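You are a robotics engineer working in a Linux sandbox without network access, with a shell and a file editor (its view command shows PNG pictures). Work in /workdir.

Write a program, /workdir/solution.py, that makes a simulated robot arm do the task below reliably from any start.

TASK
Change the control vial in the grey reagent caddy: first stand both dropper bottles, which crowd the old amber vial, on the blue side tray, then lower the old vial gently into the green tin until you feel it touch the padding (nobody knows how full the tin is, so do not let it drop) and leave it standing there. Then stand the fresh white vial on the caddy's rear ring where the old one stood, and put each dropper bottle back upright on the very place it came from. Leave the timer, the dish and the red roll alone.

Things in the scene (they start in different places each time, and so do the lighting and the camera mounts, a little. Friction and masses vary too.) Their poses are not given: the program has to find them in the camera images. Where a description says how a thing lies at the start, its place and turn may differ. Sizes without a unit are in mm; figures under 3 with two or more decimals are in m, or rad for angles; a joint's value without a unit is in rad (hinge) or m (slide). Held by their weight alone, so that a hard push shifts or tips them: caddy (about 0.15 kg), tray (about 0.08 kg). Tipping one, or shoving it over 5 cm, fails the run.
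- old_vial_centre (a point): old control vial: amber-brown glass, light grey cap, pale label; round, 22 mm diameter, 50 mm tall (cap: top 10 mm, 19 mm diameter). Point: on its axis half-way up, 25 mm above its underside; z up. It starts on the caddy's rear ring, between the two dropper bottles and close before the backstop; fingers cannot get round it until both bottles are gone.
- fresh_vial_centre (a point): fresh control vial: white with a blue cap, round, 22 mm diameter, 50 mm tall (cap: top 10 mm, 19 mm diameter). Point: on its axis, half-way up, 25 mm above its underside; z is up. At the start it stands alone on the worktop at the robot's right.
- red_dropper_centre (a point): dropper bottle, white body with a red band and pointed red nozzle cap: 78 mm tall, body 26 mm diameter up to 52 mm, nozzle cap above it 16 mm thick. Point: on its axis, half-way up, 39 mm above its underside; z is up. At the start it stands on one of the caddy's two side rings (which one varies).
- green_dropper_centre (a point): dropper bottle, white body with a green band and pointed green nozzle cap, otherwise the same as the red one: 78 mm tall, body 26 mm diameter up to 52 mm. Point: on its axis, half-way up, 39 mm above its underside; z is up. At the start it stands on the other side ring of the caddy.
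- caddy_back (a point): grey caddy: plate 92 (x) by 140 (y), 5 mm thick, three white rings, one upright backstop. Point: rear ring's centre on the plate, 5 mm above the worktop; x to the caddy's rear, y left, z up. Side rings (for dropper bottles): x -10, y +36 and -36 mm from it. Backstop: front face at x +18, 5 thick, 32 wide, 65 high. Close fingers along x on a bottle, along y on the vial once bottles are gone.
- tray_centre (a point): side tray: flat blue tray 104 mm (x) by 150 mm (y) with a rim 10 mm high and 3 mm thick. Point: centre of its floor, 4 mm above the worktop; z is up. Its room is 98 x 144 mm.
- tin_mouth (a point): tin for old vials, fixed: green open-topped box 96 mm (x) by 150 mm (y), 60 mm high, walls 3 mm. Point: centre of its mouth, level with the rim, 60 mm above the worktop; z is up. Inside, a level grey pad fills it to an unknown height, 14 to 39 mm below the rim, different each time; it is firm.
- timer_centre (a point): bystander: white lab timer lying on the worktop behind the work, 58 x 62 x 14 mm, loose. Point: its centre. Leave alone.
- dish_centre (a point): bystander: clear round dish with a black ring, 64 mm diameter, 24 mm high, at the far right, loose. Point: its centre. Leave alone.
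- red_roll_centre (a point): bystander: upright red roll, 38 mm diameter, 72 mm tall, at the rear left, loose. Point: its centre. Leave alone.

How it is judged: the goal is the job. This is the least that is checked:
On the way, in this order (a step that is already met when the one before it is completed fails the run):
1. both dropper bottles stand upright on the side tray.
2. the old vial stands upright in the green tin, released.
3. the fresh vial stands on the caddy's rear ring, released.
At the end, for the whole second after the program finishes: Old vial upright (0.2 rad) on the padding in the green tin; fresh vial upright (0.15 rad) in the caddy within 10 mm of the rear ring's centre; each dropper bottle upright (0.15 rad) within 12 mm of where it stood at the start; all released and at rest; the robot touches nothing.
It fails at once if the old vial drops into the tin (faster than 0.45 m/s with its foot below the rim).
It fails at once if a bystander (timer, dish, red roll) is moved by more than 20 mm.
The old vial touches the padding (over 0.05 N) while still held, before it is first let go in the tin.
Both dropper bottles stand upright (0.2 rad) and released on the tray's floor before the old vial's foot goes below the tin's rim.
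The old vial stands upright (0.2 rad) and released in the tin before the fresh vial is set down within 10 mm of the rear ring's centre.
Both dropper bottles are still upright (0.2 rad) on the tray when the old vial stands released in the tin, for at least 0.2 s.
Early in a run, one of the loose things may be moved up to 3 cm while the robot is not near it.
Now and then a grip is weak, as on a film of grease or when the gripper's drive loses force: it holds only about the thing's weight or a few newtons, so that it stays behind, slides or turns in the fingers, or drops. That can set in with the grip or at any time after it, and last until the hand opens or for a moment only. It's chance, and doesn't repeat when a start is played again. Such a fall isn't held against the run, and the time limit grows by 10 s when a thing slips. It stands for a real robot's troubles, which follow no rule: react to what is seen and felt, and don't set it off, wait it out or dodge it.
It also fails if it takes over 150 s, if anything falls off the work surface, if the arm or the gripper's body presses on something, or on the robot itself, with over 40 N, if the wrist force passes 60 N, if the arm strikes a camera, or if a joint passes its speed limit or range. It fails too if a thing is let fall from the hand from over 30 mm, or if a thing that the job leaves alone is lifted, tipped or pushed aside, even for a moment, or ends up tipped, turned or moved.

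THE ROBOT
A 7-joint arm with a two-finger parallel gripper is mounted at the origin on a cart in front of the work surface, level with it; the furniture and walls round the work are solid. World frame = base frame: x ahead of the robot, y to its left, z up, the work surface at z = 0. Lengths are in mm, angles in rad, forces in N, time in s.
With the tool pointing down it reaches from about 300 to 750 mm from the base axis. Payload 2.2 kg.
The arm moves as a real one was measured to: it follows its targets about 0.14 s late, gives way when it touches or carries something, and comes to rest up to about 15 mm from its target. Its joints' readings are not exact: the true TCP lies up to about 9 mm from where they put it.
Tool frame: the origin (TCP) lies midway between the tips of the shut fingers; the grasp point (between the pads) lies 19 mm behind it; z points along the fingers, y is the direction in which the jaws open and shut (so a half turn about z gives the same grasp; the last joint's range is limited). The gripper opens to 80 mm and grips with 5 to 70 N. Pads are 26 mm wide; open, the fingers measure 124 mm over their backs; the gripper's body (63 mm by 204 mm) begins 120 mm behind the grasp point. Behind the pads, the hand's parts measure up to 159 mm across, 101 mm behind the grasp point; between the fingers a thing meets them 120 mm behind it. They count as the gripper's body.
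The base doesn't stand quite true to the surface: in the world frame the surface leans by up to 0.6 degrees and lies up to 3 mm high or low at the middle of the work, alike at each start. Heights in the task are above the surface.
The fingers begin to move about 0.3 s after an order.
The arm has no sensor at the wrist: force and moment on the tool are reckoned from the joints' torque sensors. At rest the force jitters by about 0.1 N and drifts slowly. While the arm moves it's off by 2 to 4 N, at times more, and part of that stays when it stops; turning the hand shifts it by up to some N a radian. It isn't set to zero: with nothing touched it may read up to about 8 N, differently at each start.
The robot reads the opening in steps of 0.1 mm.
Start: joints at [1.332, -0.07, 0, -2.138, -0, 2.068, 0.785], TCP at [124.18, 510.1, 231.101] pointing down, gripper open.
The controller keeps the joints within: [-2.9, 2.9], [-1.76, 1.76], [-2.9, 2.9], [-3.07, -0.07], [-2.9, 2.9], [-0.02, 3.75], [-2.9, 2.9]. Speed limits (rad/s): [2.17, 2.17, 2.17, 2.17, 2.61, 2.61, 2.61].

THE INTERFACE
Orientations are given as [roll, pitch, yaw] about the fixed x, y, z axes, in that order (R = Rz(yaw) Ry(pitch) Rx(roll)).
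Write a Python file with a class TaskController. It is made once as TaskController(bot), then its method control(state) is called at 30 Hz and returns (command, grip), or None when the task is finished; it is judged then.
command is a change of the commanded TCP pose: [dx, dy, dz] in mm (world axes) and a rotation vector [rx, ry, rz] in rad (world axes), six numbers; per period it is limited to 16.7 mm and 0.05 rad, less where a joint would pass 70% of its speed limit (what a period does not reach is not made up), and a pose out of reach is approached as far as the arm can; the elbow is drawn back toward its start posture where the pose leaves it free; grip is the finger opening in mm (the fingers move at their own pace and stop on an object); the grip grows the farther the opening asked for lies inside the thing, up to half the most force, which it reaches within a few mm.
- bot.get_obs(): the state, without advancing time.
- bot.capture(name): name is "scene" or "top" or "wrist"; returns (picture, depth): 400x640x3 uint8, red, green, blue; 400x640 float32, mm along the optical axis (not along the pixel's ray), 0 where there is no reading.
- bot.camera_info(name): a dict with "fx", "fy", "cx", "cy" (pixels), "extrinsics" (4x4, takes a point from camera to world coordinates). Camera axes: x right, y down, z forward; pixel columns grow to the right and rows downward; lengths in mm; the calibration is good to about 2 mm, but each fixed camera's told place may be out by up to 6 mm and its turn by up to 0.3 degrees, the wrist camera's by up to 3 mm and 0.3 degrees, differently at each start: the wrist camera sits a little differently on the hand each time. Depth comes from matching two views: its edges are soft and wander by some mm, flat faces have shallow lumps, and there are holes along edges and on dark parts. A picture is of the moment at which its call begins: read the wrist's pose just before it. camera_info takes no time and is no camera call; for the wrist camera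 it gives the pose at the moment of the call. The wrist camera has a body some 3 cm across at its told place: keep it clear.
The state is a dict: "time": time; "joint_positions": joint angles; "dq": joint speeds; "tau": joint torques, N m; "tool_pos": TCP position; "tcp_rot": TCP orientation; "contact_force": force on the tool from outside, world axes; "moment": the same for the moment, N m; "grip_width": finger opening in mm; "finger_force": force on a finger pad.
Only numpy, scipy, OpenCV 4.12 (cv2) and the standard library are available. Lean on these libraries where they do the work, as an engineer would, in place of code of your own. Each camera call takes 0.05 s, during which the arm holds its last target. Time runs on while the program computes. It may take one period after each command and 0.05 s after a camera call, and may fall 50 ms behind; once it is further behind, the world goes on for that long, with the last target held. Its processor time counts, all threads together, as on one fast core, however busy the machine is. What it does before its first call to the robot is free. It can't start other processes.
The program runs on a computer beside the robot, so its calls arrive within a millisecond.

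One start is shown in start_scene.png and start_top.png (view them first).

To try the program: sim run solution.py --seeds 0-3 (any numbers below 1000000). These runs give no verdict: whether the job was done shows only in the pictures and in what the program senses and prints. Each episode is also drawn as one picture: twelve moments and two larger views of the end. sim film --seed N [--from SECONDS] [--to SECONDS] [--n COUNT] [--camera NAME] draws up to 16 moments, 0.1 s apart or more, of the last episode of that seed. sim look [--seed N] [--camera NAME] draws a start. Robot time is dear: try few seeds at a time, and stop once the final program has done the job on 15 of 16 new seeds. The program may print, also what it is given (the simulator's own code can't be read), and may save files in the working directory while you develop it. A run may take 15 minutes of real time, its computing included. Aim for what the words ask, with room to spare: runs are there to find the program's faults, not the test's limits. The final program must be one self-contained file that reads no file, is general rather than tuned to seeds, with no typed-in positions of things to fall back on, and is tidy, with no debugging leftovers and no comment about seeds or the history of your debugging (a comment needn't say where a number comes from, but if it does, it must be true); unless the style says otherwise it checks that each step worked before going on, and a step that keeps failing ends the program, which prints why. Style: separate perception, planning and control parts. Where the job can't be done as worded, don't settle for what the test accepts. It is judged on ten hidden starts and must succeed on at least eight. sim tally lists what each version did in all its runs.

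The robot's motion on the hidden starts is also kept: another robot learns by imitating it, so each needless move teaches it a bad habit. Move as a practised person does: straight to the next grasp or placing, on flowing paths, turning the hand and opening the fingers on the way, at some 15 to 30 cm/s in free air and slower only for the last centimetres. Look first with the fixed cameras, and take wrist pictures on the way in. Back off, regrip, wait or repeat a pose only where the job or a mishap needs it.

View /workdir/start_scene.png

View /workdir/start_top.png

```bash
cd /workdir; ls -la; sim --help; sim run --help; sim look --help; sim film --help; nproc; python3 -V
```

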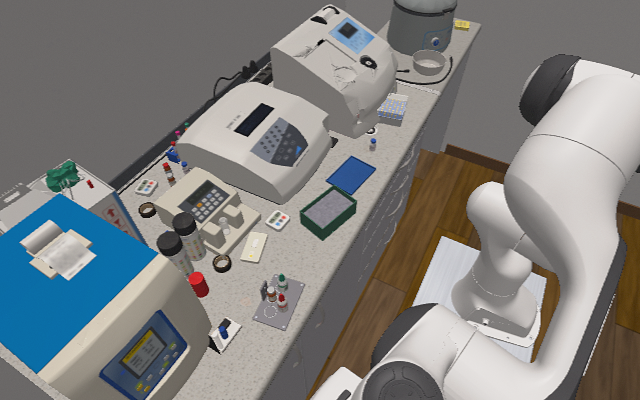

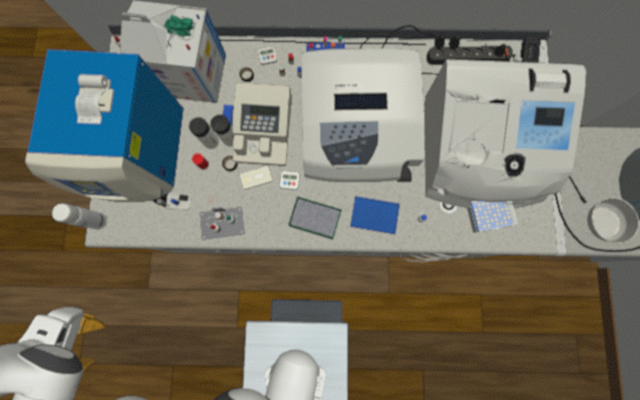

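```text
total 788
drwxr-xr-x  3 agent agent   4096 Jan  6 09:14 .
drwxr-xr-x 23 root  root    4096 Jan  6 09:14 ..
drwxr-xr-x  2 agent agent   4096 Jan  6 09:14 pics
-rw-r--r--  1 agent agent 384490 Jan  1  1970 start_scene.png
-rw-r--r--  1 agent agent 408168 Jan  1  1970 start_top.png
usage: sim [-h] {run,look,film,tally} ...

positional arguments:
  {run,look,film,tally}

options:
  -h, --help            show this help message and exit
usage: sim run [-h] [--seeds SEEDS] [--film] program

positional arguments:
  program

options:
  -h, --help     show this help message and exit
  --seeds SEEDS
  --film
usage: sim look [-h] [--seed SEED] [--camera CAMERA]

options:
  -h, --help       show this help message and exit
  --seed SEED
  --camera CAMERA
usage: sim film [-h] [--seed SEED] [--from START] [--to STOP] [--n N]
                [--camera CAMERA]

options:
  -h, --help       show this help message and exit
  --seed SEED
  --from START
  --to STOP
  --n N
  --camera CAMERA
4
Python 3.13.15
```

```bash
cd /workdir; mkdir -p data; cat > cap.py <<'E'
import numpy as np, pickle, os, time
class TaskController:
    def __init__(s,bot):
        s.bot=bot
    def control(s,st):
        d={'st':st}
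        for c in ('scene','top','wrist'):
            d[c]=(s.bot.camera_info(c),)+tuple(s.bot.capture(c))
        n=len(os.listdir('/workdir/data'))
        pickle.dump(d,open(f'/workdir/data/s{time.time_ns()}.pkl','wb'))
        print(st); print({c:d[c][0] for c in ('scene','top','wrist')})
        return None
E
sim run cap.py --seeds 0-7 | head -80; ls data pics; python3 -c "import matplotlib" 
```

```text
seed 0: ran (1.45 s)
  peaks (forces smoothed over 0.04 s; joint_speed as a share of its limit): {'wrist_N': 0.03, 'joint_speed': 0.0}
  printed:
    {'time': 0.0, 'joint_positions': array([ 1.33199530e+00, -6.95533814e-02, -1.24960141e-03, -2.13751958e+00,
            1.33913841e-08,  2.06789178e+00,  7.85009138e-01]), 'dq': array([-0.00260616, -0.00127721, -0.00217088, -0.00012285,  0.00113348,
            0.00378142,  0.00029678]), 'tau': array([  1.07492874, -28.74479825,   1.11895865,  22.80976248,
             0.85341432,   2.15856669,  -0.09362165]), 'tool_pos': array([124.85116845, 510.11863432, 231.0301771 ]), 'tcp_rot': array([-3.14150580e+00,  7.44744667e-05,  1.33073958e+00]), 'contact_force': array([ 1.58864783,  0.99788654, -1.54033831]), 'moment': array([ 0.13276418, -0.33917048, -0.08292076]), 'finger_force': 0.0, 'grip_width': 80.497}
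    {'scene': {'fx': 397.622973689476, 'fy': 397.622973689476, 'cx': 320.8308979597852, 'cy': 193.51197271794928, 'extrinsics': array([[-8.86723763e-01, -3.35331457e-01,  3.18235420e-01,
             1.34246164e+02],
           [-4.61614806e-01,  6.79692240e-01, -5.70026518e-01,
             5.80817391e+02],
           [-2.51543222e-02, -6.52358240e-01, -7.57493226e-01,
             9.61437260e+02],
           [ 0.00000000e+00,  0.00000000e+00,  0.00000000e+00,
             1.00000000e+00]])}, 'top': {'fx': 416.63491234973975, 'fy': 416.63491234973975, 'cx': 320.6305422292848, 'cy': 191.90333618411927, 'extrinsics': array([[ 2.57670998e-03, -9.80187977e-01,  1.98052744e-01,
             2.85400525e+02],
           [-9.99994704e-01, -2.13195171e-03,  2.45885458e-03,
            -6.91954155e+01],
           [-1.98790081e-03, -1.98058031e-01, -9.80188280e-01,
             1.35568365e+03],
           [ 0.00000000e+00,  0.00000000e+00,  0.00000000e+00,
             1.00000000e+00]])}, 'wrist': {'fx': 307.7348983437722, 'fy': 307.7348983437722, 'cx': 317.8309642032141, 'cy': 199.1797113318916, 'extrinsics': array([[ 9.71290700e-01, -2.30618696e-01, -5.83900075e-02,
             1.24065193e+02],
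           [-2.37895680e-01, -9.41429858e-01, -2.38988425e-01,
             5.85287429e+02],
           [ 1.45102395e-04,  2.46017965e-01, -9.69265258e-01,
             4.16461596e+02],
           [ 0.00000000e+00,  0.00000000e+00,  0.00000000e+00,
             1.00000000e+00]])}}
seed 1: ran (1.45 s)
  peaks (forces smoothed over 0.04 s; joint_speed as a share of its limit): {'wrist_N': 0.03, 'joint_speed': 0.0}
  printed:
    {'time': 0.0, 'joint_positions': array([ 1.33200122e+00, -6.95479550e-02, -1.25785884e-03, -2.13752547e+00,
            1.68601439e-06,  2.06790744e+00,  7.84997435e-01]), 'dq': array([-0.00222587, -0.0003114 ,  0.0027908 ,  0.00212695,  0.00145993,
            0.0018074 ,  0.00104185]), 'tau': array([  0.47264452, -28.05070121,   0.54235596,  23.47295431,
             0.56264381,   2.79112399,  -0.08530056]), 'tool_pos': array([124.85235469, 510.12024352, 231.0259652 ]), 'tcp_rot': array([-3.14150376e+00,  7.01328469e-05,  1.33074817e+00]), 'contact_force': array([-0.41927989, -2.4168539 , -0.43673879]), 'moment': array([-0.09187012,  0.02158461, -0.0683825 ]), 'finger_force': 0.0, 'grip_width': 80.497}
    {'scene': {'fx': 397.622973689476, 'fy': 397.622973689476, 'cx': 320.8308979597852, 'cy': 193.51197271794928, 'extrinsics': array([[-8.59910368e-01, -3.79769384e-01,  3.41070924e-01,
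             1.50396466e+02],
           [-5.10284666e-01,  6.56318647e-01, -5.55747598e-01,
             5.99190046e+02],
           [-1.27952845e-02, -6.51936384e-01, -7.58165702e-01,
             9.64308578e+02],
           [ 0.00000000e+00,  0.00000000e+00,  0.00000000e+00,
             1.00000000e+00]])}, 'top': {'fx': 416.63491234973975, 'fy': 416.63491234973975, 'cx': 320.6305422292848, 'cy': 191.90333618411927, 'extrinsics': array([[-1.90651302e-02, -9.84568687e-01,  1.73956952e-01,
             2.85210605e+02],
           [-9.99817727e-01,  1.89512046e-02, -2.31604700e-03,
            -7.98661846e+01],
           [-1.01638644e-03, -1.73969401e-01, -9.84750534e-01,
             1.35115137e+03],
           [ 0.00000000e+00,  0.00000000e+00,  0.00000000e+00,
             1.00000000e+00]])}, 'wrist': {'fx': 307.7348983437722, 'fy': 307.7348983437722, 'cx': 317.8309642032141, 'cy': 199.1797113318916, 'extrinsics': array([[ 9.71290700e-01, -2.30618696e-01, -5.83900075e-02,
             1.24065579e+02],
           [-2.37895680e-01, -9.41429858e-01, -2.38988425e-01,
             5.85287290e+02],
           [ 1.45102395e-04,  2.46017965e-01, -9.69265258e-01,
             4.16462151e+02],
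           [ 0.00000000e+00,  0.00000000e+00,  0.00000000e+00,
             1.00000000e+00]])}}
seed 2: ran (1.45 s)
  peaks (forces smoothed over 0.04 s; joint_speed as a share of its limit): {'wrist_N': 0.03, 'joint_speed': 0.0}
  printed:
    {'time': 0.0, 'joint_positions': array([ 1.33200919e+00, -6.95477523e-02, -1.25405066e-03, -2.13752013e+00,
           -4.75594265e-06,  2.06791219e+00,  7.85001381e-01]), 'dq': array([ 0.00161563,  0.00072622,  0.00154143, -0.00201879,  0.00113889,
            0.00048043,  0.00023795]), 'tau': array([  0.18638584, -28.92699103,   0.21786542,  23.33863173,
             0.46197667,   2.50323379,  -0.03274908]), 'tool_pos': array([124.84871763, 510.1249656 , 231.02875971]), 'tcp_rot': array([-3.14150969e+00,  6.02433878e-05,  1.33075907e+00]), 'contact_force': array([-0.13715595,  0.28396227, -1.71189609]), 'moment': array([0.03227631, 0.12332447, 0.01479406]), 'finger_force': 0.0, 'grip_width': 80.497}
    {'scene': {'fx': 397.622973689476, 'fy': 397.622973689476, 'cx': 320.8308979597852, 'cy': 193.51197271794928, 'extrinsics': array([[-8.65801521e-01, -3.75468764e-01,  3.30773234e-01,
             1.29516829e+02],
           [-5.00322873e-01,  6.60205214e-01, -5.60183986e-01,
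             5.80479715e+02],
           [-8.04662520e-03, -6.50501562e-01, -7.59462290e-01,
             9.69992752e+02],
           [ 0.00000000e+00,  0.00000000e+00,  0.00000000e+00,
             1.00000000e+00]])}, 'top': {'fx': 416.63491234973975, 'fy': 416.63491234973975, 'cx': 320.6305422292848, 'cy': 191.90333618411927, 'extrinsics': array([[-2.88953988e-02, -9.80708213e-01,  1.93329918e-01,
             2.71266270e+02],
           [-9.99499633e-01,  3.08369440e-02,  7.04031634e-03,
            -8.75174090e+01],
           [-1.28661999e-02, -1.93029749e-01, -9.81108545e-01,
             1.37988308e+03],
           [ 0.00000000e+00,  0.00000000e+00,  0.00000000e+00,
             1.00000000e+00]])}, 'wrist': {'fx': 307.7348983437722, 'fy': 307.7348983437722, 'cx': 317.8309642032141, 'cy': 199.1797113318916, 'extrinsics': array([[ 9.71290700e-01, -2.30618696e-01, -5.83900075e-02,
data:
s1799228005145854586.pkl
s1799228005188506356.pkl
s1799228005203819027.pkl
s1799228005222081740.pkl

pics:
Traceback (most recent call last):
  File "<string>", line 1, in <module>
    import matplotlib
ModuleNotFoundError: No module named 'matplotlib'
```

```bash
cd /workdir; sed -i '/print(st)/d' cap.py; ls data; sim run cap.py --seeds 4-15 > /dev/null;  ls data pics; cat > common.py <<'E'
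import numpy as np, pickle, glob, cv2
def load(i): return pickle.load(open(sorted(glob.glob('/workdir/data/s*.pkl'))[i],'rb'))
def cloud(info,dep):
    v,u=np.mgrid[:400,:640]
    p=np.stack([(u-info['cx'])/info['fx']*dep,(v-info['cy'])/info['fy']*dep,dep],-1)
    E=info['extrinsics']; return p@E[:3,:3].T+E[:3,3]
def ortho(info,img,z,x0=330,x1=680,y0=-520,y1=400,s=1.5):
    X,Y=np.meshgrid(np.arange(x1,x0,-1/s),np.arange(y1,y0,-1/s),indexing='ij')
    E=info['extrinsics']; p=(np.stack([X,Y,0*X+z],-1)-E[:3,3])@E[:3,:3]
    return cv2.remap(img,(p[...,0]/p[...,2]*info['fx']+info['cx']).astype('f4'),(p[...,1]/p[...,2]*info['fy']+info['cy']).astype('f4'),cv2.INTER_CUBIC)
E
python3 -c "
from common import *
o=[ortho(load(i)['top'][0],load(i)['top'][1],0,s=1) for i in range(8)]
cv2.imwrite('a.png',np.hstack([np.vstack(o[:4]),np.vstack(o[4:])])[...,::-1])
d=load(0)
r=[]
for c in ('top','scene'):
    P=cloud(d[c][0],d[c][2]); h=cv2.applyColorMap(np.clip((P[...,2]+10)*2.5,0,255).astype('u1'),cv2.COLORMAP_TURBO); h[d[c][2]==0]=0
    r.append(np.hstack([d[c][1][...,::-1],h]))
cv2.imwrite('b.png',cv2.resize(np.vstack(r),None,fx=1.5,fy=1.5,interpolation=0))
"
```

View /workdir/a.png

View /workdir/b.png

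```text
s1799228005145854586.pkl
s1799228005188506356.pkl
s1799228005203819027.pkl
s1799228005222081740.pkl
s1799228009825817503.pkl
s1799228010041226077.pkl
s1799228010120557404.pkl
data:
s1799228005145854586.pkl
s1799228005188506356.pkl
s1799228005203819027.pkl
s1799228005222081740.pkl
s1799228009825817503.pkl
s1799228010041226077.pkl
s1799228010120557404.pkl
s1799228018501641318.pkl
s1799228018616799701.pkl
s1799228018632659662.pkl
s1799228021306360974.pkl
s1799228023668046714.pkl
s1799228023840347987.pkl
s1799228024014822512.pkl
s1799228026281930563.pkl
s1799228028625530330.pkl
s1799228028939580604.pkl
s1799228029092692814.pkl
s1799228031175910024.pkl

pics:
```

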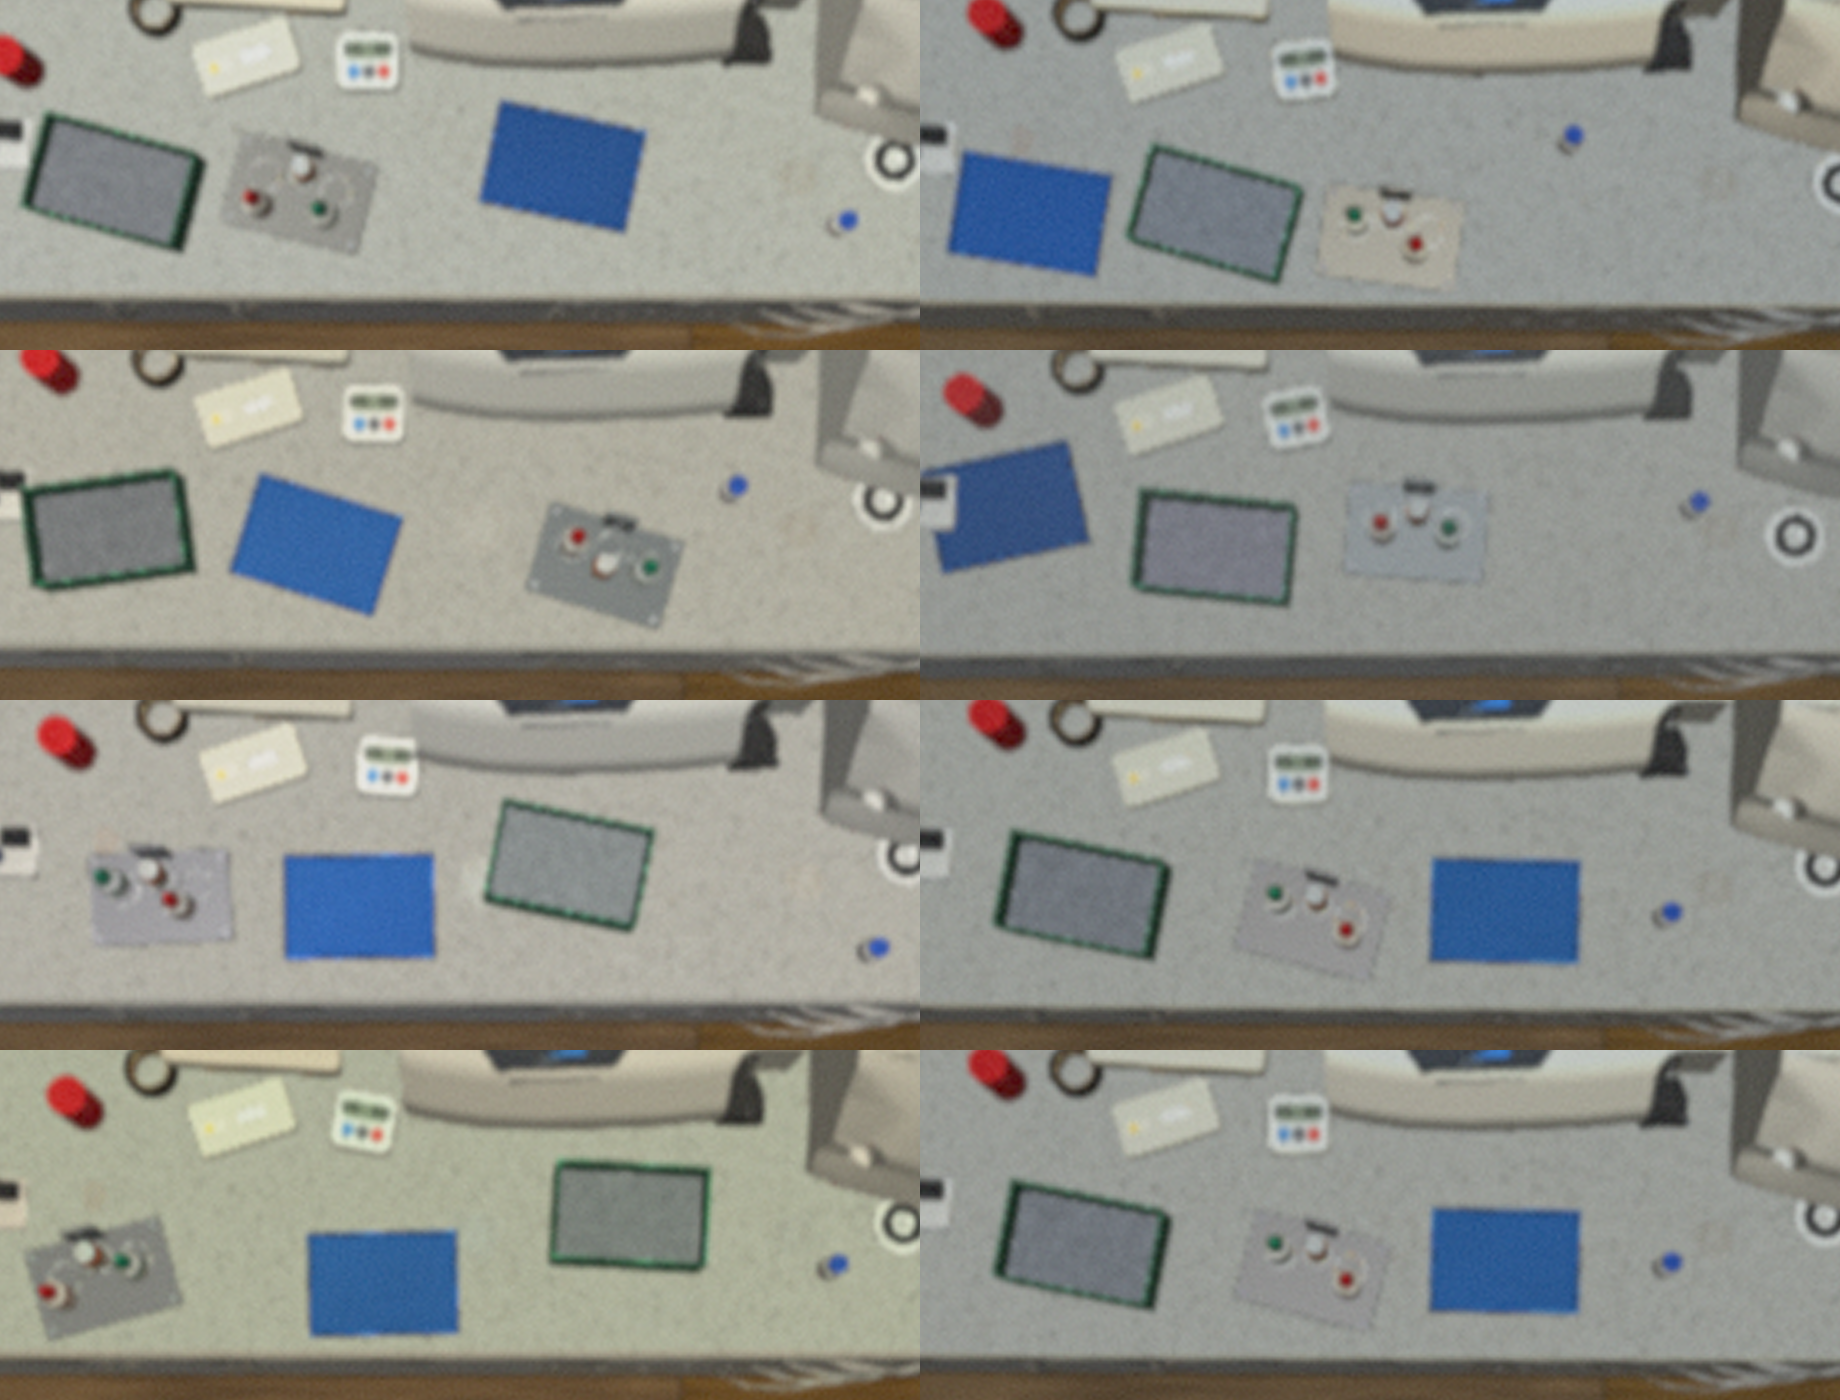

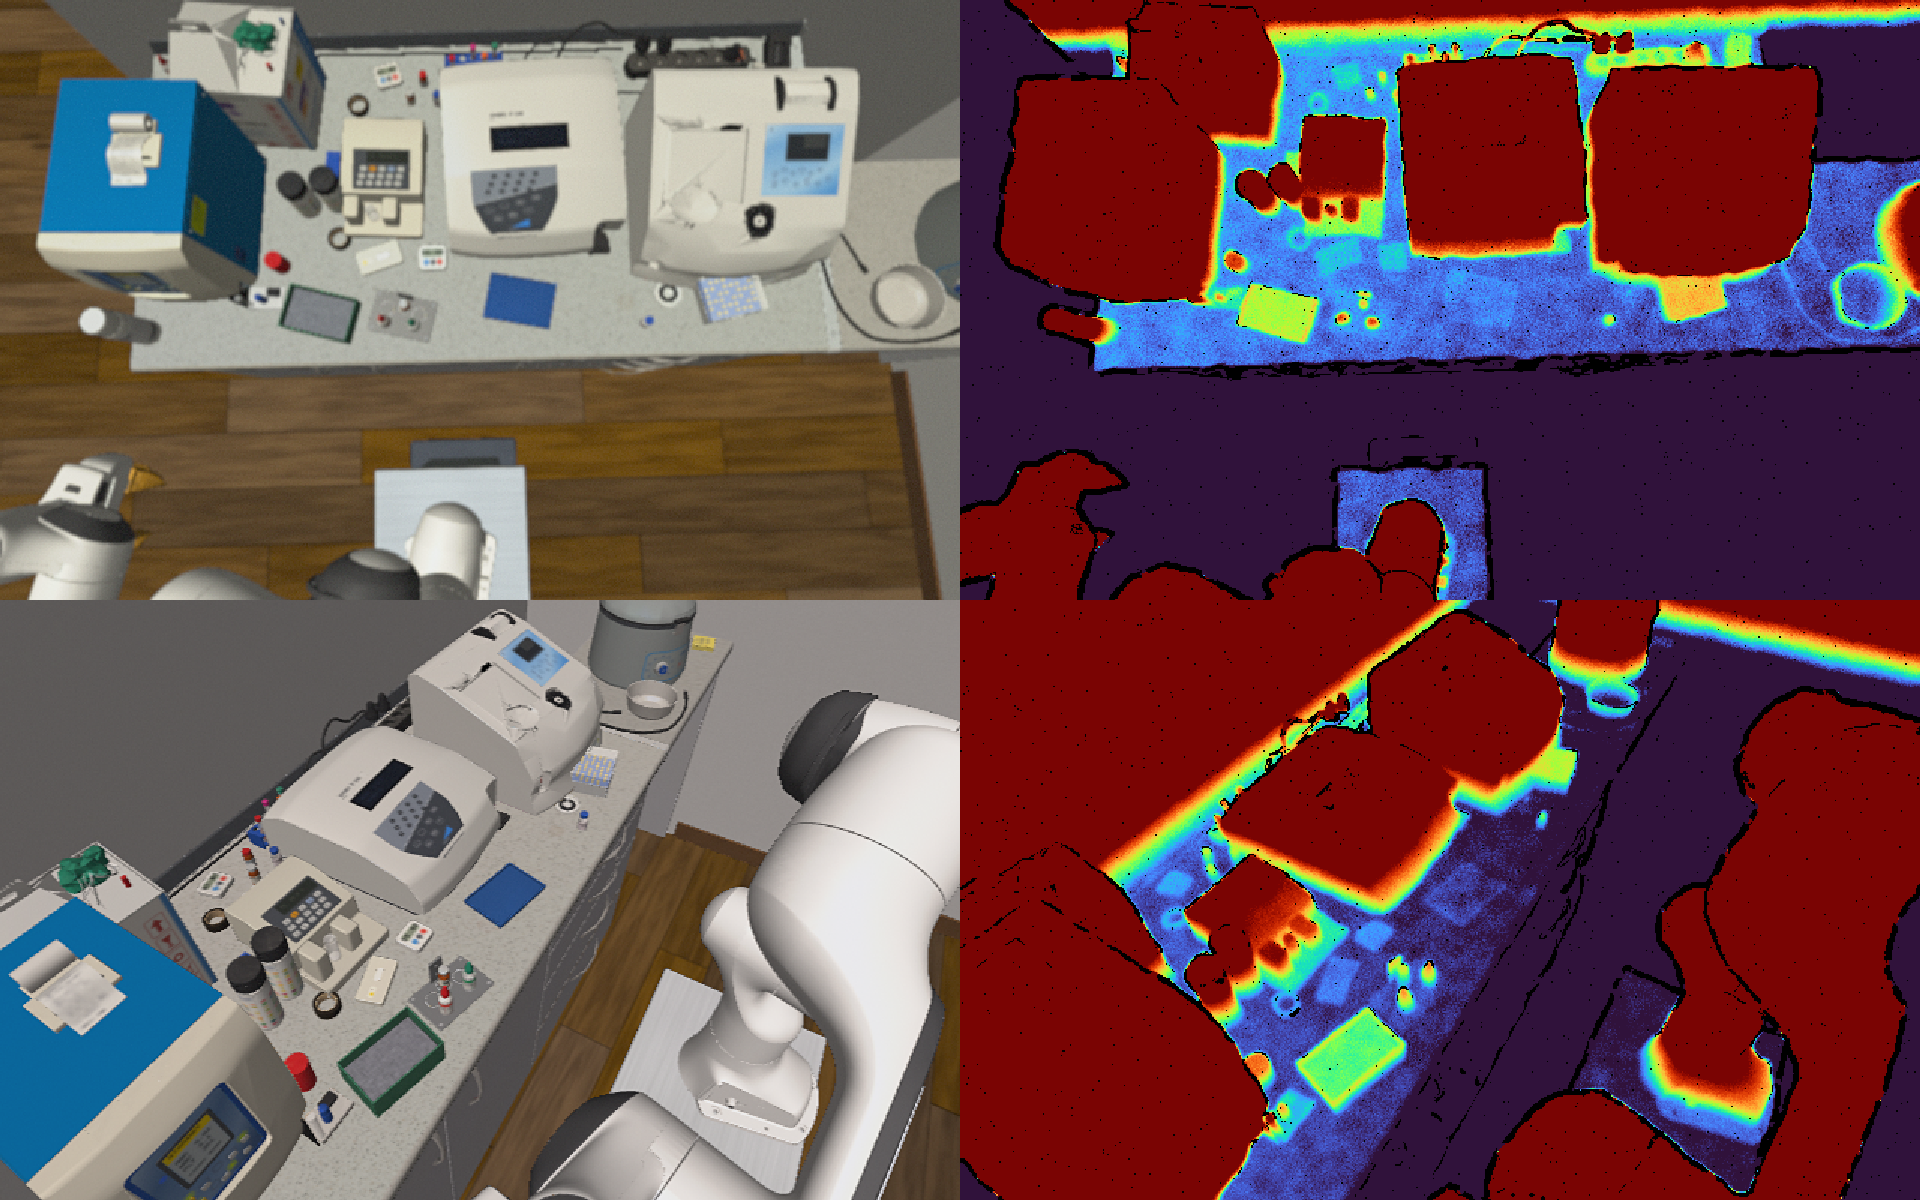

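```bash
cd /workdir; python3 -c "
from common import *
from scipy.spatial.transform import Rotation as R
o=[ortho(load(i)['top'][0],load(i)['top'][1],0,s=.9,y1=480) for i in range(7,19)]
cv2.imwrite('a.png',np.hstack([np.vstack(o[:6]),np.vstack(o[6:])])[...,::-1])
d=load(0)
st=d['st'];T=np.eye(4);T[:3,:3]=R.from_euler('xyz',st['tcp_rot']).as_matrix();T[:3,3]=st['tool_pos']
np.set_printoptions(precision=3,suppress=True,linewidth=250)
print(np.linalg.inv(T)@d['wrist'][0]['extrinsics'])
w=d['wrist'];h=cv2.applyColorMap(np.clip(w[2]/2,0,255).astype('u1'),cv2.COLORMAP_TURBO)
cv2.imwrite('b.png',np.hstack([w[1][...,::-1],h]))
P=cloud(d['top'][0],d['top'][2])[d['top'][2]>0]
ys=np.arange(700,-700,-40)
print('   ',ys)
for x in range(760,300,-20):
    print(x,np.array([int(max(-9,P[(abs(P[:,0]-x)<10)&(abs(P[:,1]-y)<20),2].max(initial=-9))) for y in ys]))
"
```

View /workdir/a.png

View /workdir/b.png

```text
[[  -0.      -0.969   -0.246   72.81 ]
 [   1.      -0.       0.     -18.646]
 [  -0.      -0.246    0.969 -185.436]
 [   0.       0.       0.       1.   ]]
    [ 700  660  620  580  540  500  460  420  380  340  300  260  220  180  140  100   60   20  -20  -60 -100 -140 -180 -220 -260 -300 -340 -380 -420 -460 -500 -540 -580 -620 -660]
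760 [ -9 386 392 389 422 425 425 388  33 169 176 172 172 100 103 104 102  40 155 158 156 158 160 161 157 155 154 149 249 246 246 246 244 251 256]
740 [ -9 384 391 389 410 417 413 388  14 175 176 171 173  97  93  95  93  28 149 153 152 158 154 153 152 152 146 141 245 238 238 237 236 242 242]
720 [ -9 382 389 388 420 421 417 388  12 167 174 164 167 104  92  94  46  32 147 146 146 146 148 147 143 139 138 133 235 230 229 230 229 237 237]
700 [ -9 386 387 388 419 421 406 387  14  11  11  23 107 108  97  97  42  13 134 136 141 140 141 139 136 133 133 129 228 223 225 223 222 224 229]
680 [337 386 387 389 407 409 398 387  16  13  12  33  44  86  80  89  44  12 127 129 130 133 134 131 132 130 128 117 218 215 213 217 214 221 222]
660 [340 386 389 388 399 398 393 387  13  11  18  29  31  37  38  40  43  11 119 120 126 127 125 122 129 119 114 110 213 206 195 207 211 212 215]
640 [ -9 387 389 390 386 387 385 387  53  14  12  26  24  22  25  22  21  26 114 116 117 116 116 117 116 122  87  27 201 201 191 200 203 198 202]
620 [ -9 385 386 390 387 387 386 387  81  75  15  12  21  24  22  20  22  25  90  95  99  98 101 101  95  92  59  29 191 196 190 195 195 192 191]
600 [ -9 386 386 385 386 384 386 387  84  83  11  10  11  23  21  16  22  21  11  72  66  76  73  71  67  15  18   7 167 180 180 187 189 189 185]
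580 [ -9 384 387 387 387 386 385 385  74  70  13  12  13  21  13  12  16  20   8  10  15  15   8   9  10   8   7   5 138 159 169 172 179 177 174]
560 [325 384 388 386 387 387 385 385  33  54  40  19  16  15  13  15   9  11   8  14  19  15  12  13   9  12  10   8  48 138 143 158 166 167 165]
540 [221 369 377 382 384 383 380 383  52  55  51  49  40  14  19  47  37   9  11  11  15  14  16  13  10  10  11   7   6 100 122 130 137 137 140]
520 [ 13 258 331 357 359 359 350 347  68  60  48  45  53  56  17  60  36  11  11  10  17  12  13  16  10   7   9   7   4  10  19  60  61  67  63]
500 [ 42 170  14 183 180  15  16  13  38  57  49  49  52  58  31  58  16  10  11  10  10  11  12  12   9   6   9   6   3  13  14  60  64  64  64]
480 [207 219 214  12  13  16  13  14  50  56  49  50  55  23  81  41  62  12  10   6   9  10  15  12   8   7   9  11  18  18   9  61  65  66  62]
460 [204 219 216  16  13  18  13  12  40  52  52  50  55  19  70  60  80  13  10  11   8  13  15  15   8   7   7   6  55  47   4  49  62  63  58]
440 [169 217 203  13  12  14  14  12  13  16  53  53  58   9  12  15  14  14   8  11   6   6  10   9  10  10   7   6  41  28   4   5  46  13   5]
420 [14 14 16 13 12 14 12 12 11 14  9 16 47 11  9 11 14 12 11  8  7  7 10  6  7 10  7  8  5  7  6  5  4  6  6]
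400 [11 18 15 14 13 14 15 14 12 11  9  8 13 10 12  9 11  9  8  9  5  6  8  8  6  7  5  5  6  8  3  4  9  4  4]
380 [ 8 13  8  4  6  9 11 10  6  7  3  0  6  7 -8  9  4 -1  0  9  3  4 -2  2  4  2  0  0 -9 -1  0 -1  2 -1 -1]
360 [-9 -9 -9 -9 -9 -9 -9 -9 -9 -9 -9 -9 -9 -9 -9 -9 -9 -9 -9 -9 -9 -9 -9 -9 -9 -9 -9 -9 -9 -9 -9 -9 -9 -9 -9]
340 [-9 -9 -9 -9 -9 -9 -9 -9 -9 -9 -9 -9 -9 -9 -9 -9 -9 -9 -9 -9 -9 -9 -9 -9 -9 -9 -9 -9 -9 -9 -9 -9 -9 -9 -9]
320 [-9 -9 -9 -9 -9 -9 -9 -9 -9 -9 -9 -9 -9 -9 -9 -9 -9 -9 -9 -9 -9 -9 -9 -9 -9 -9 -9 -9 -9 -9 -9 -9 -9 -9 -9]
```

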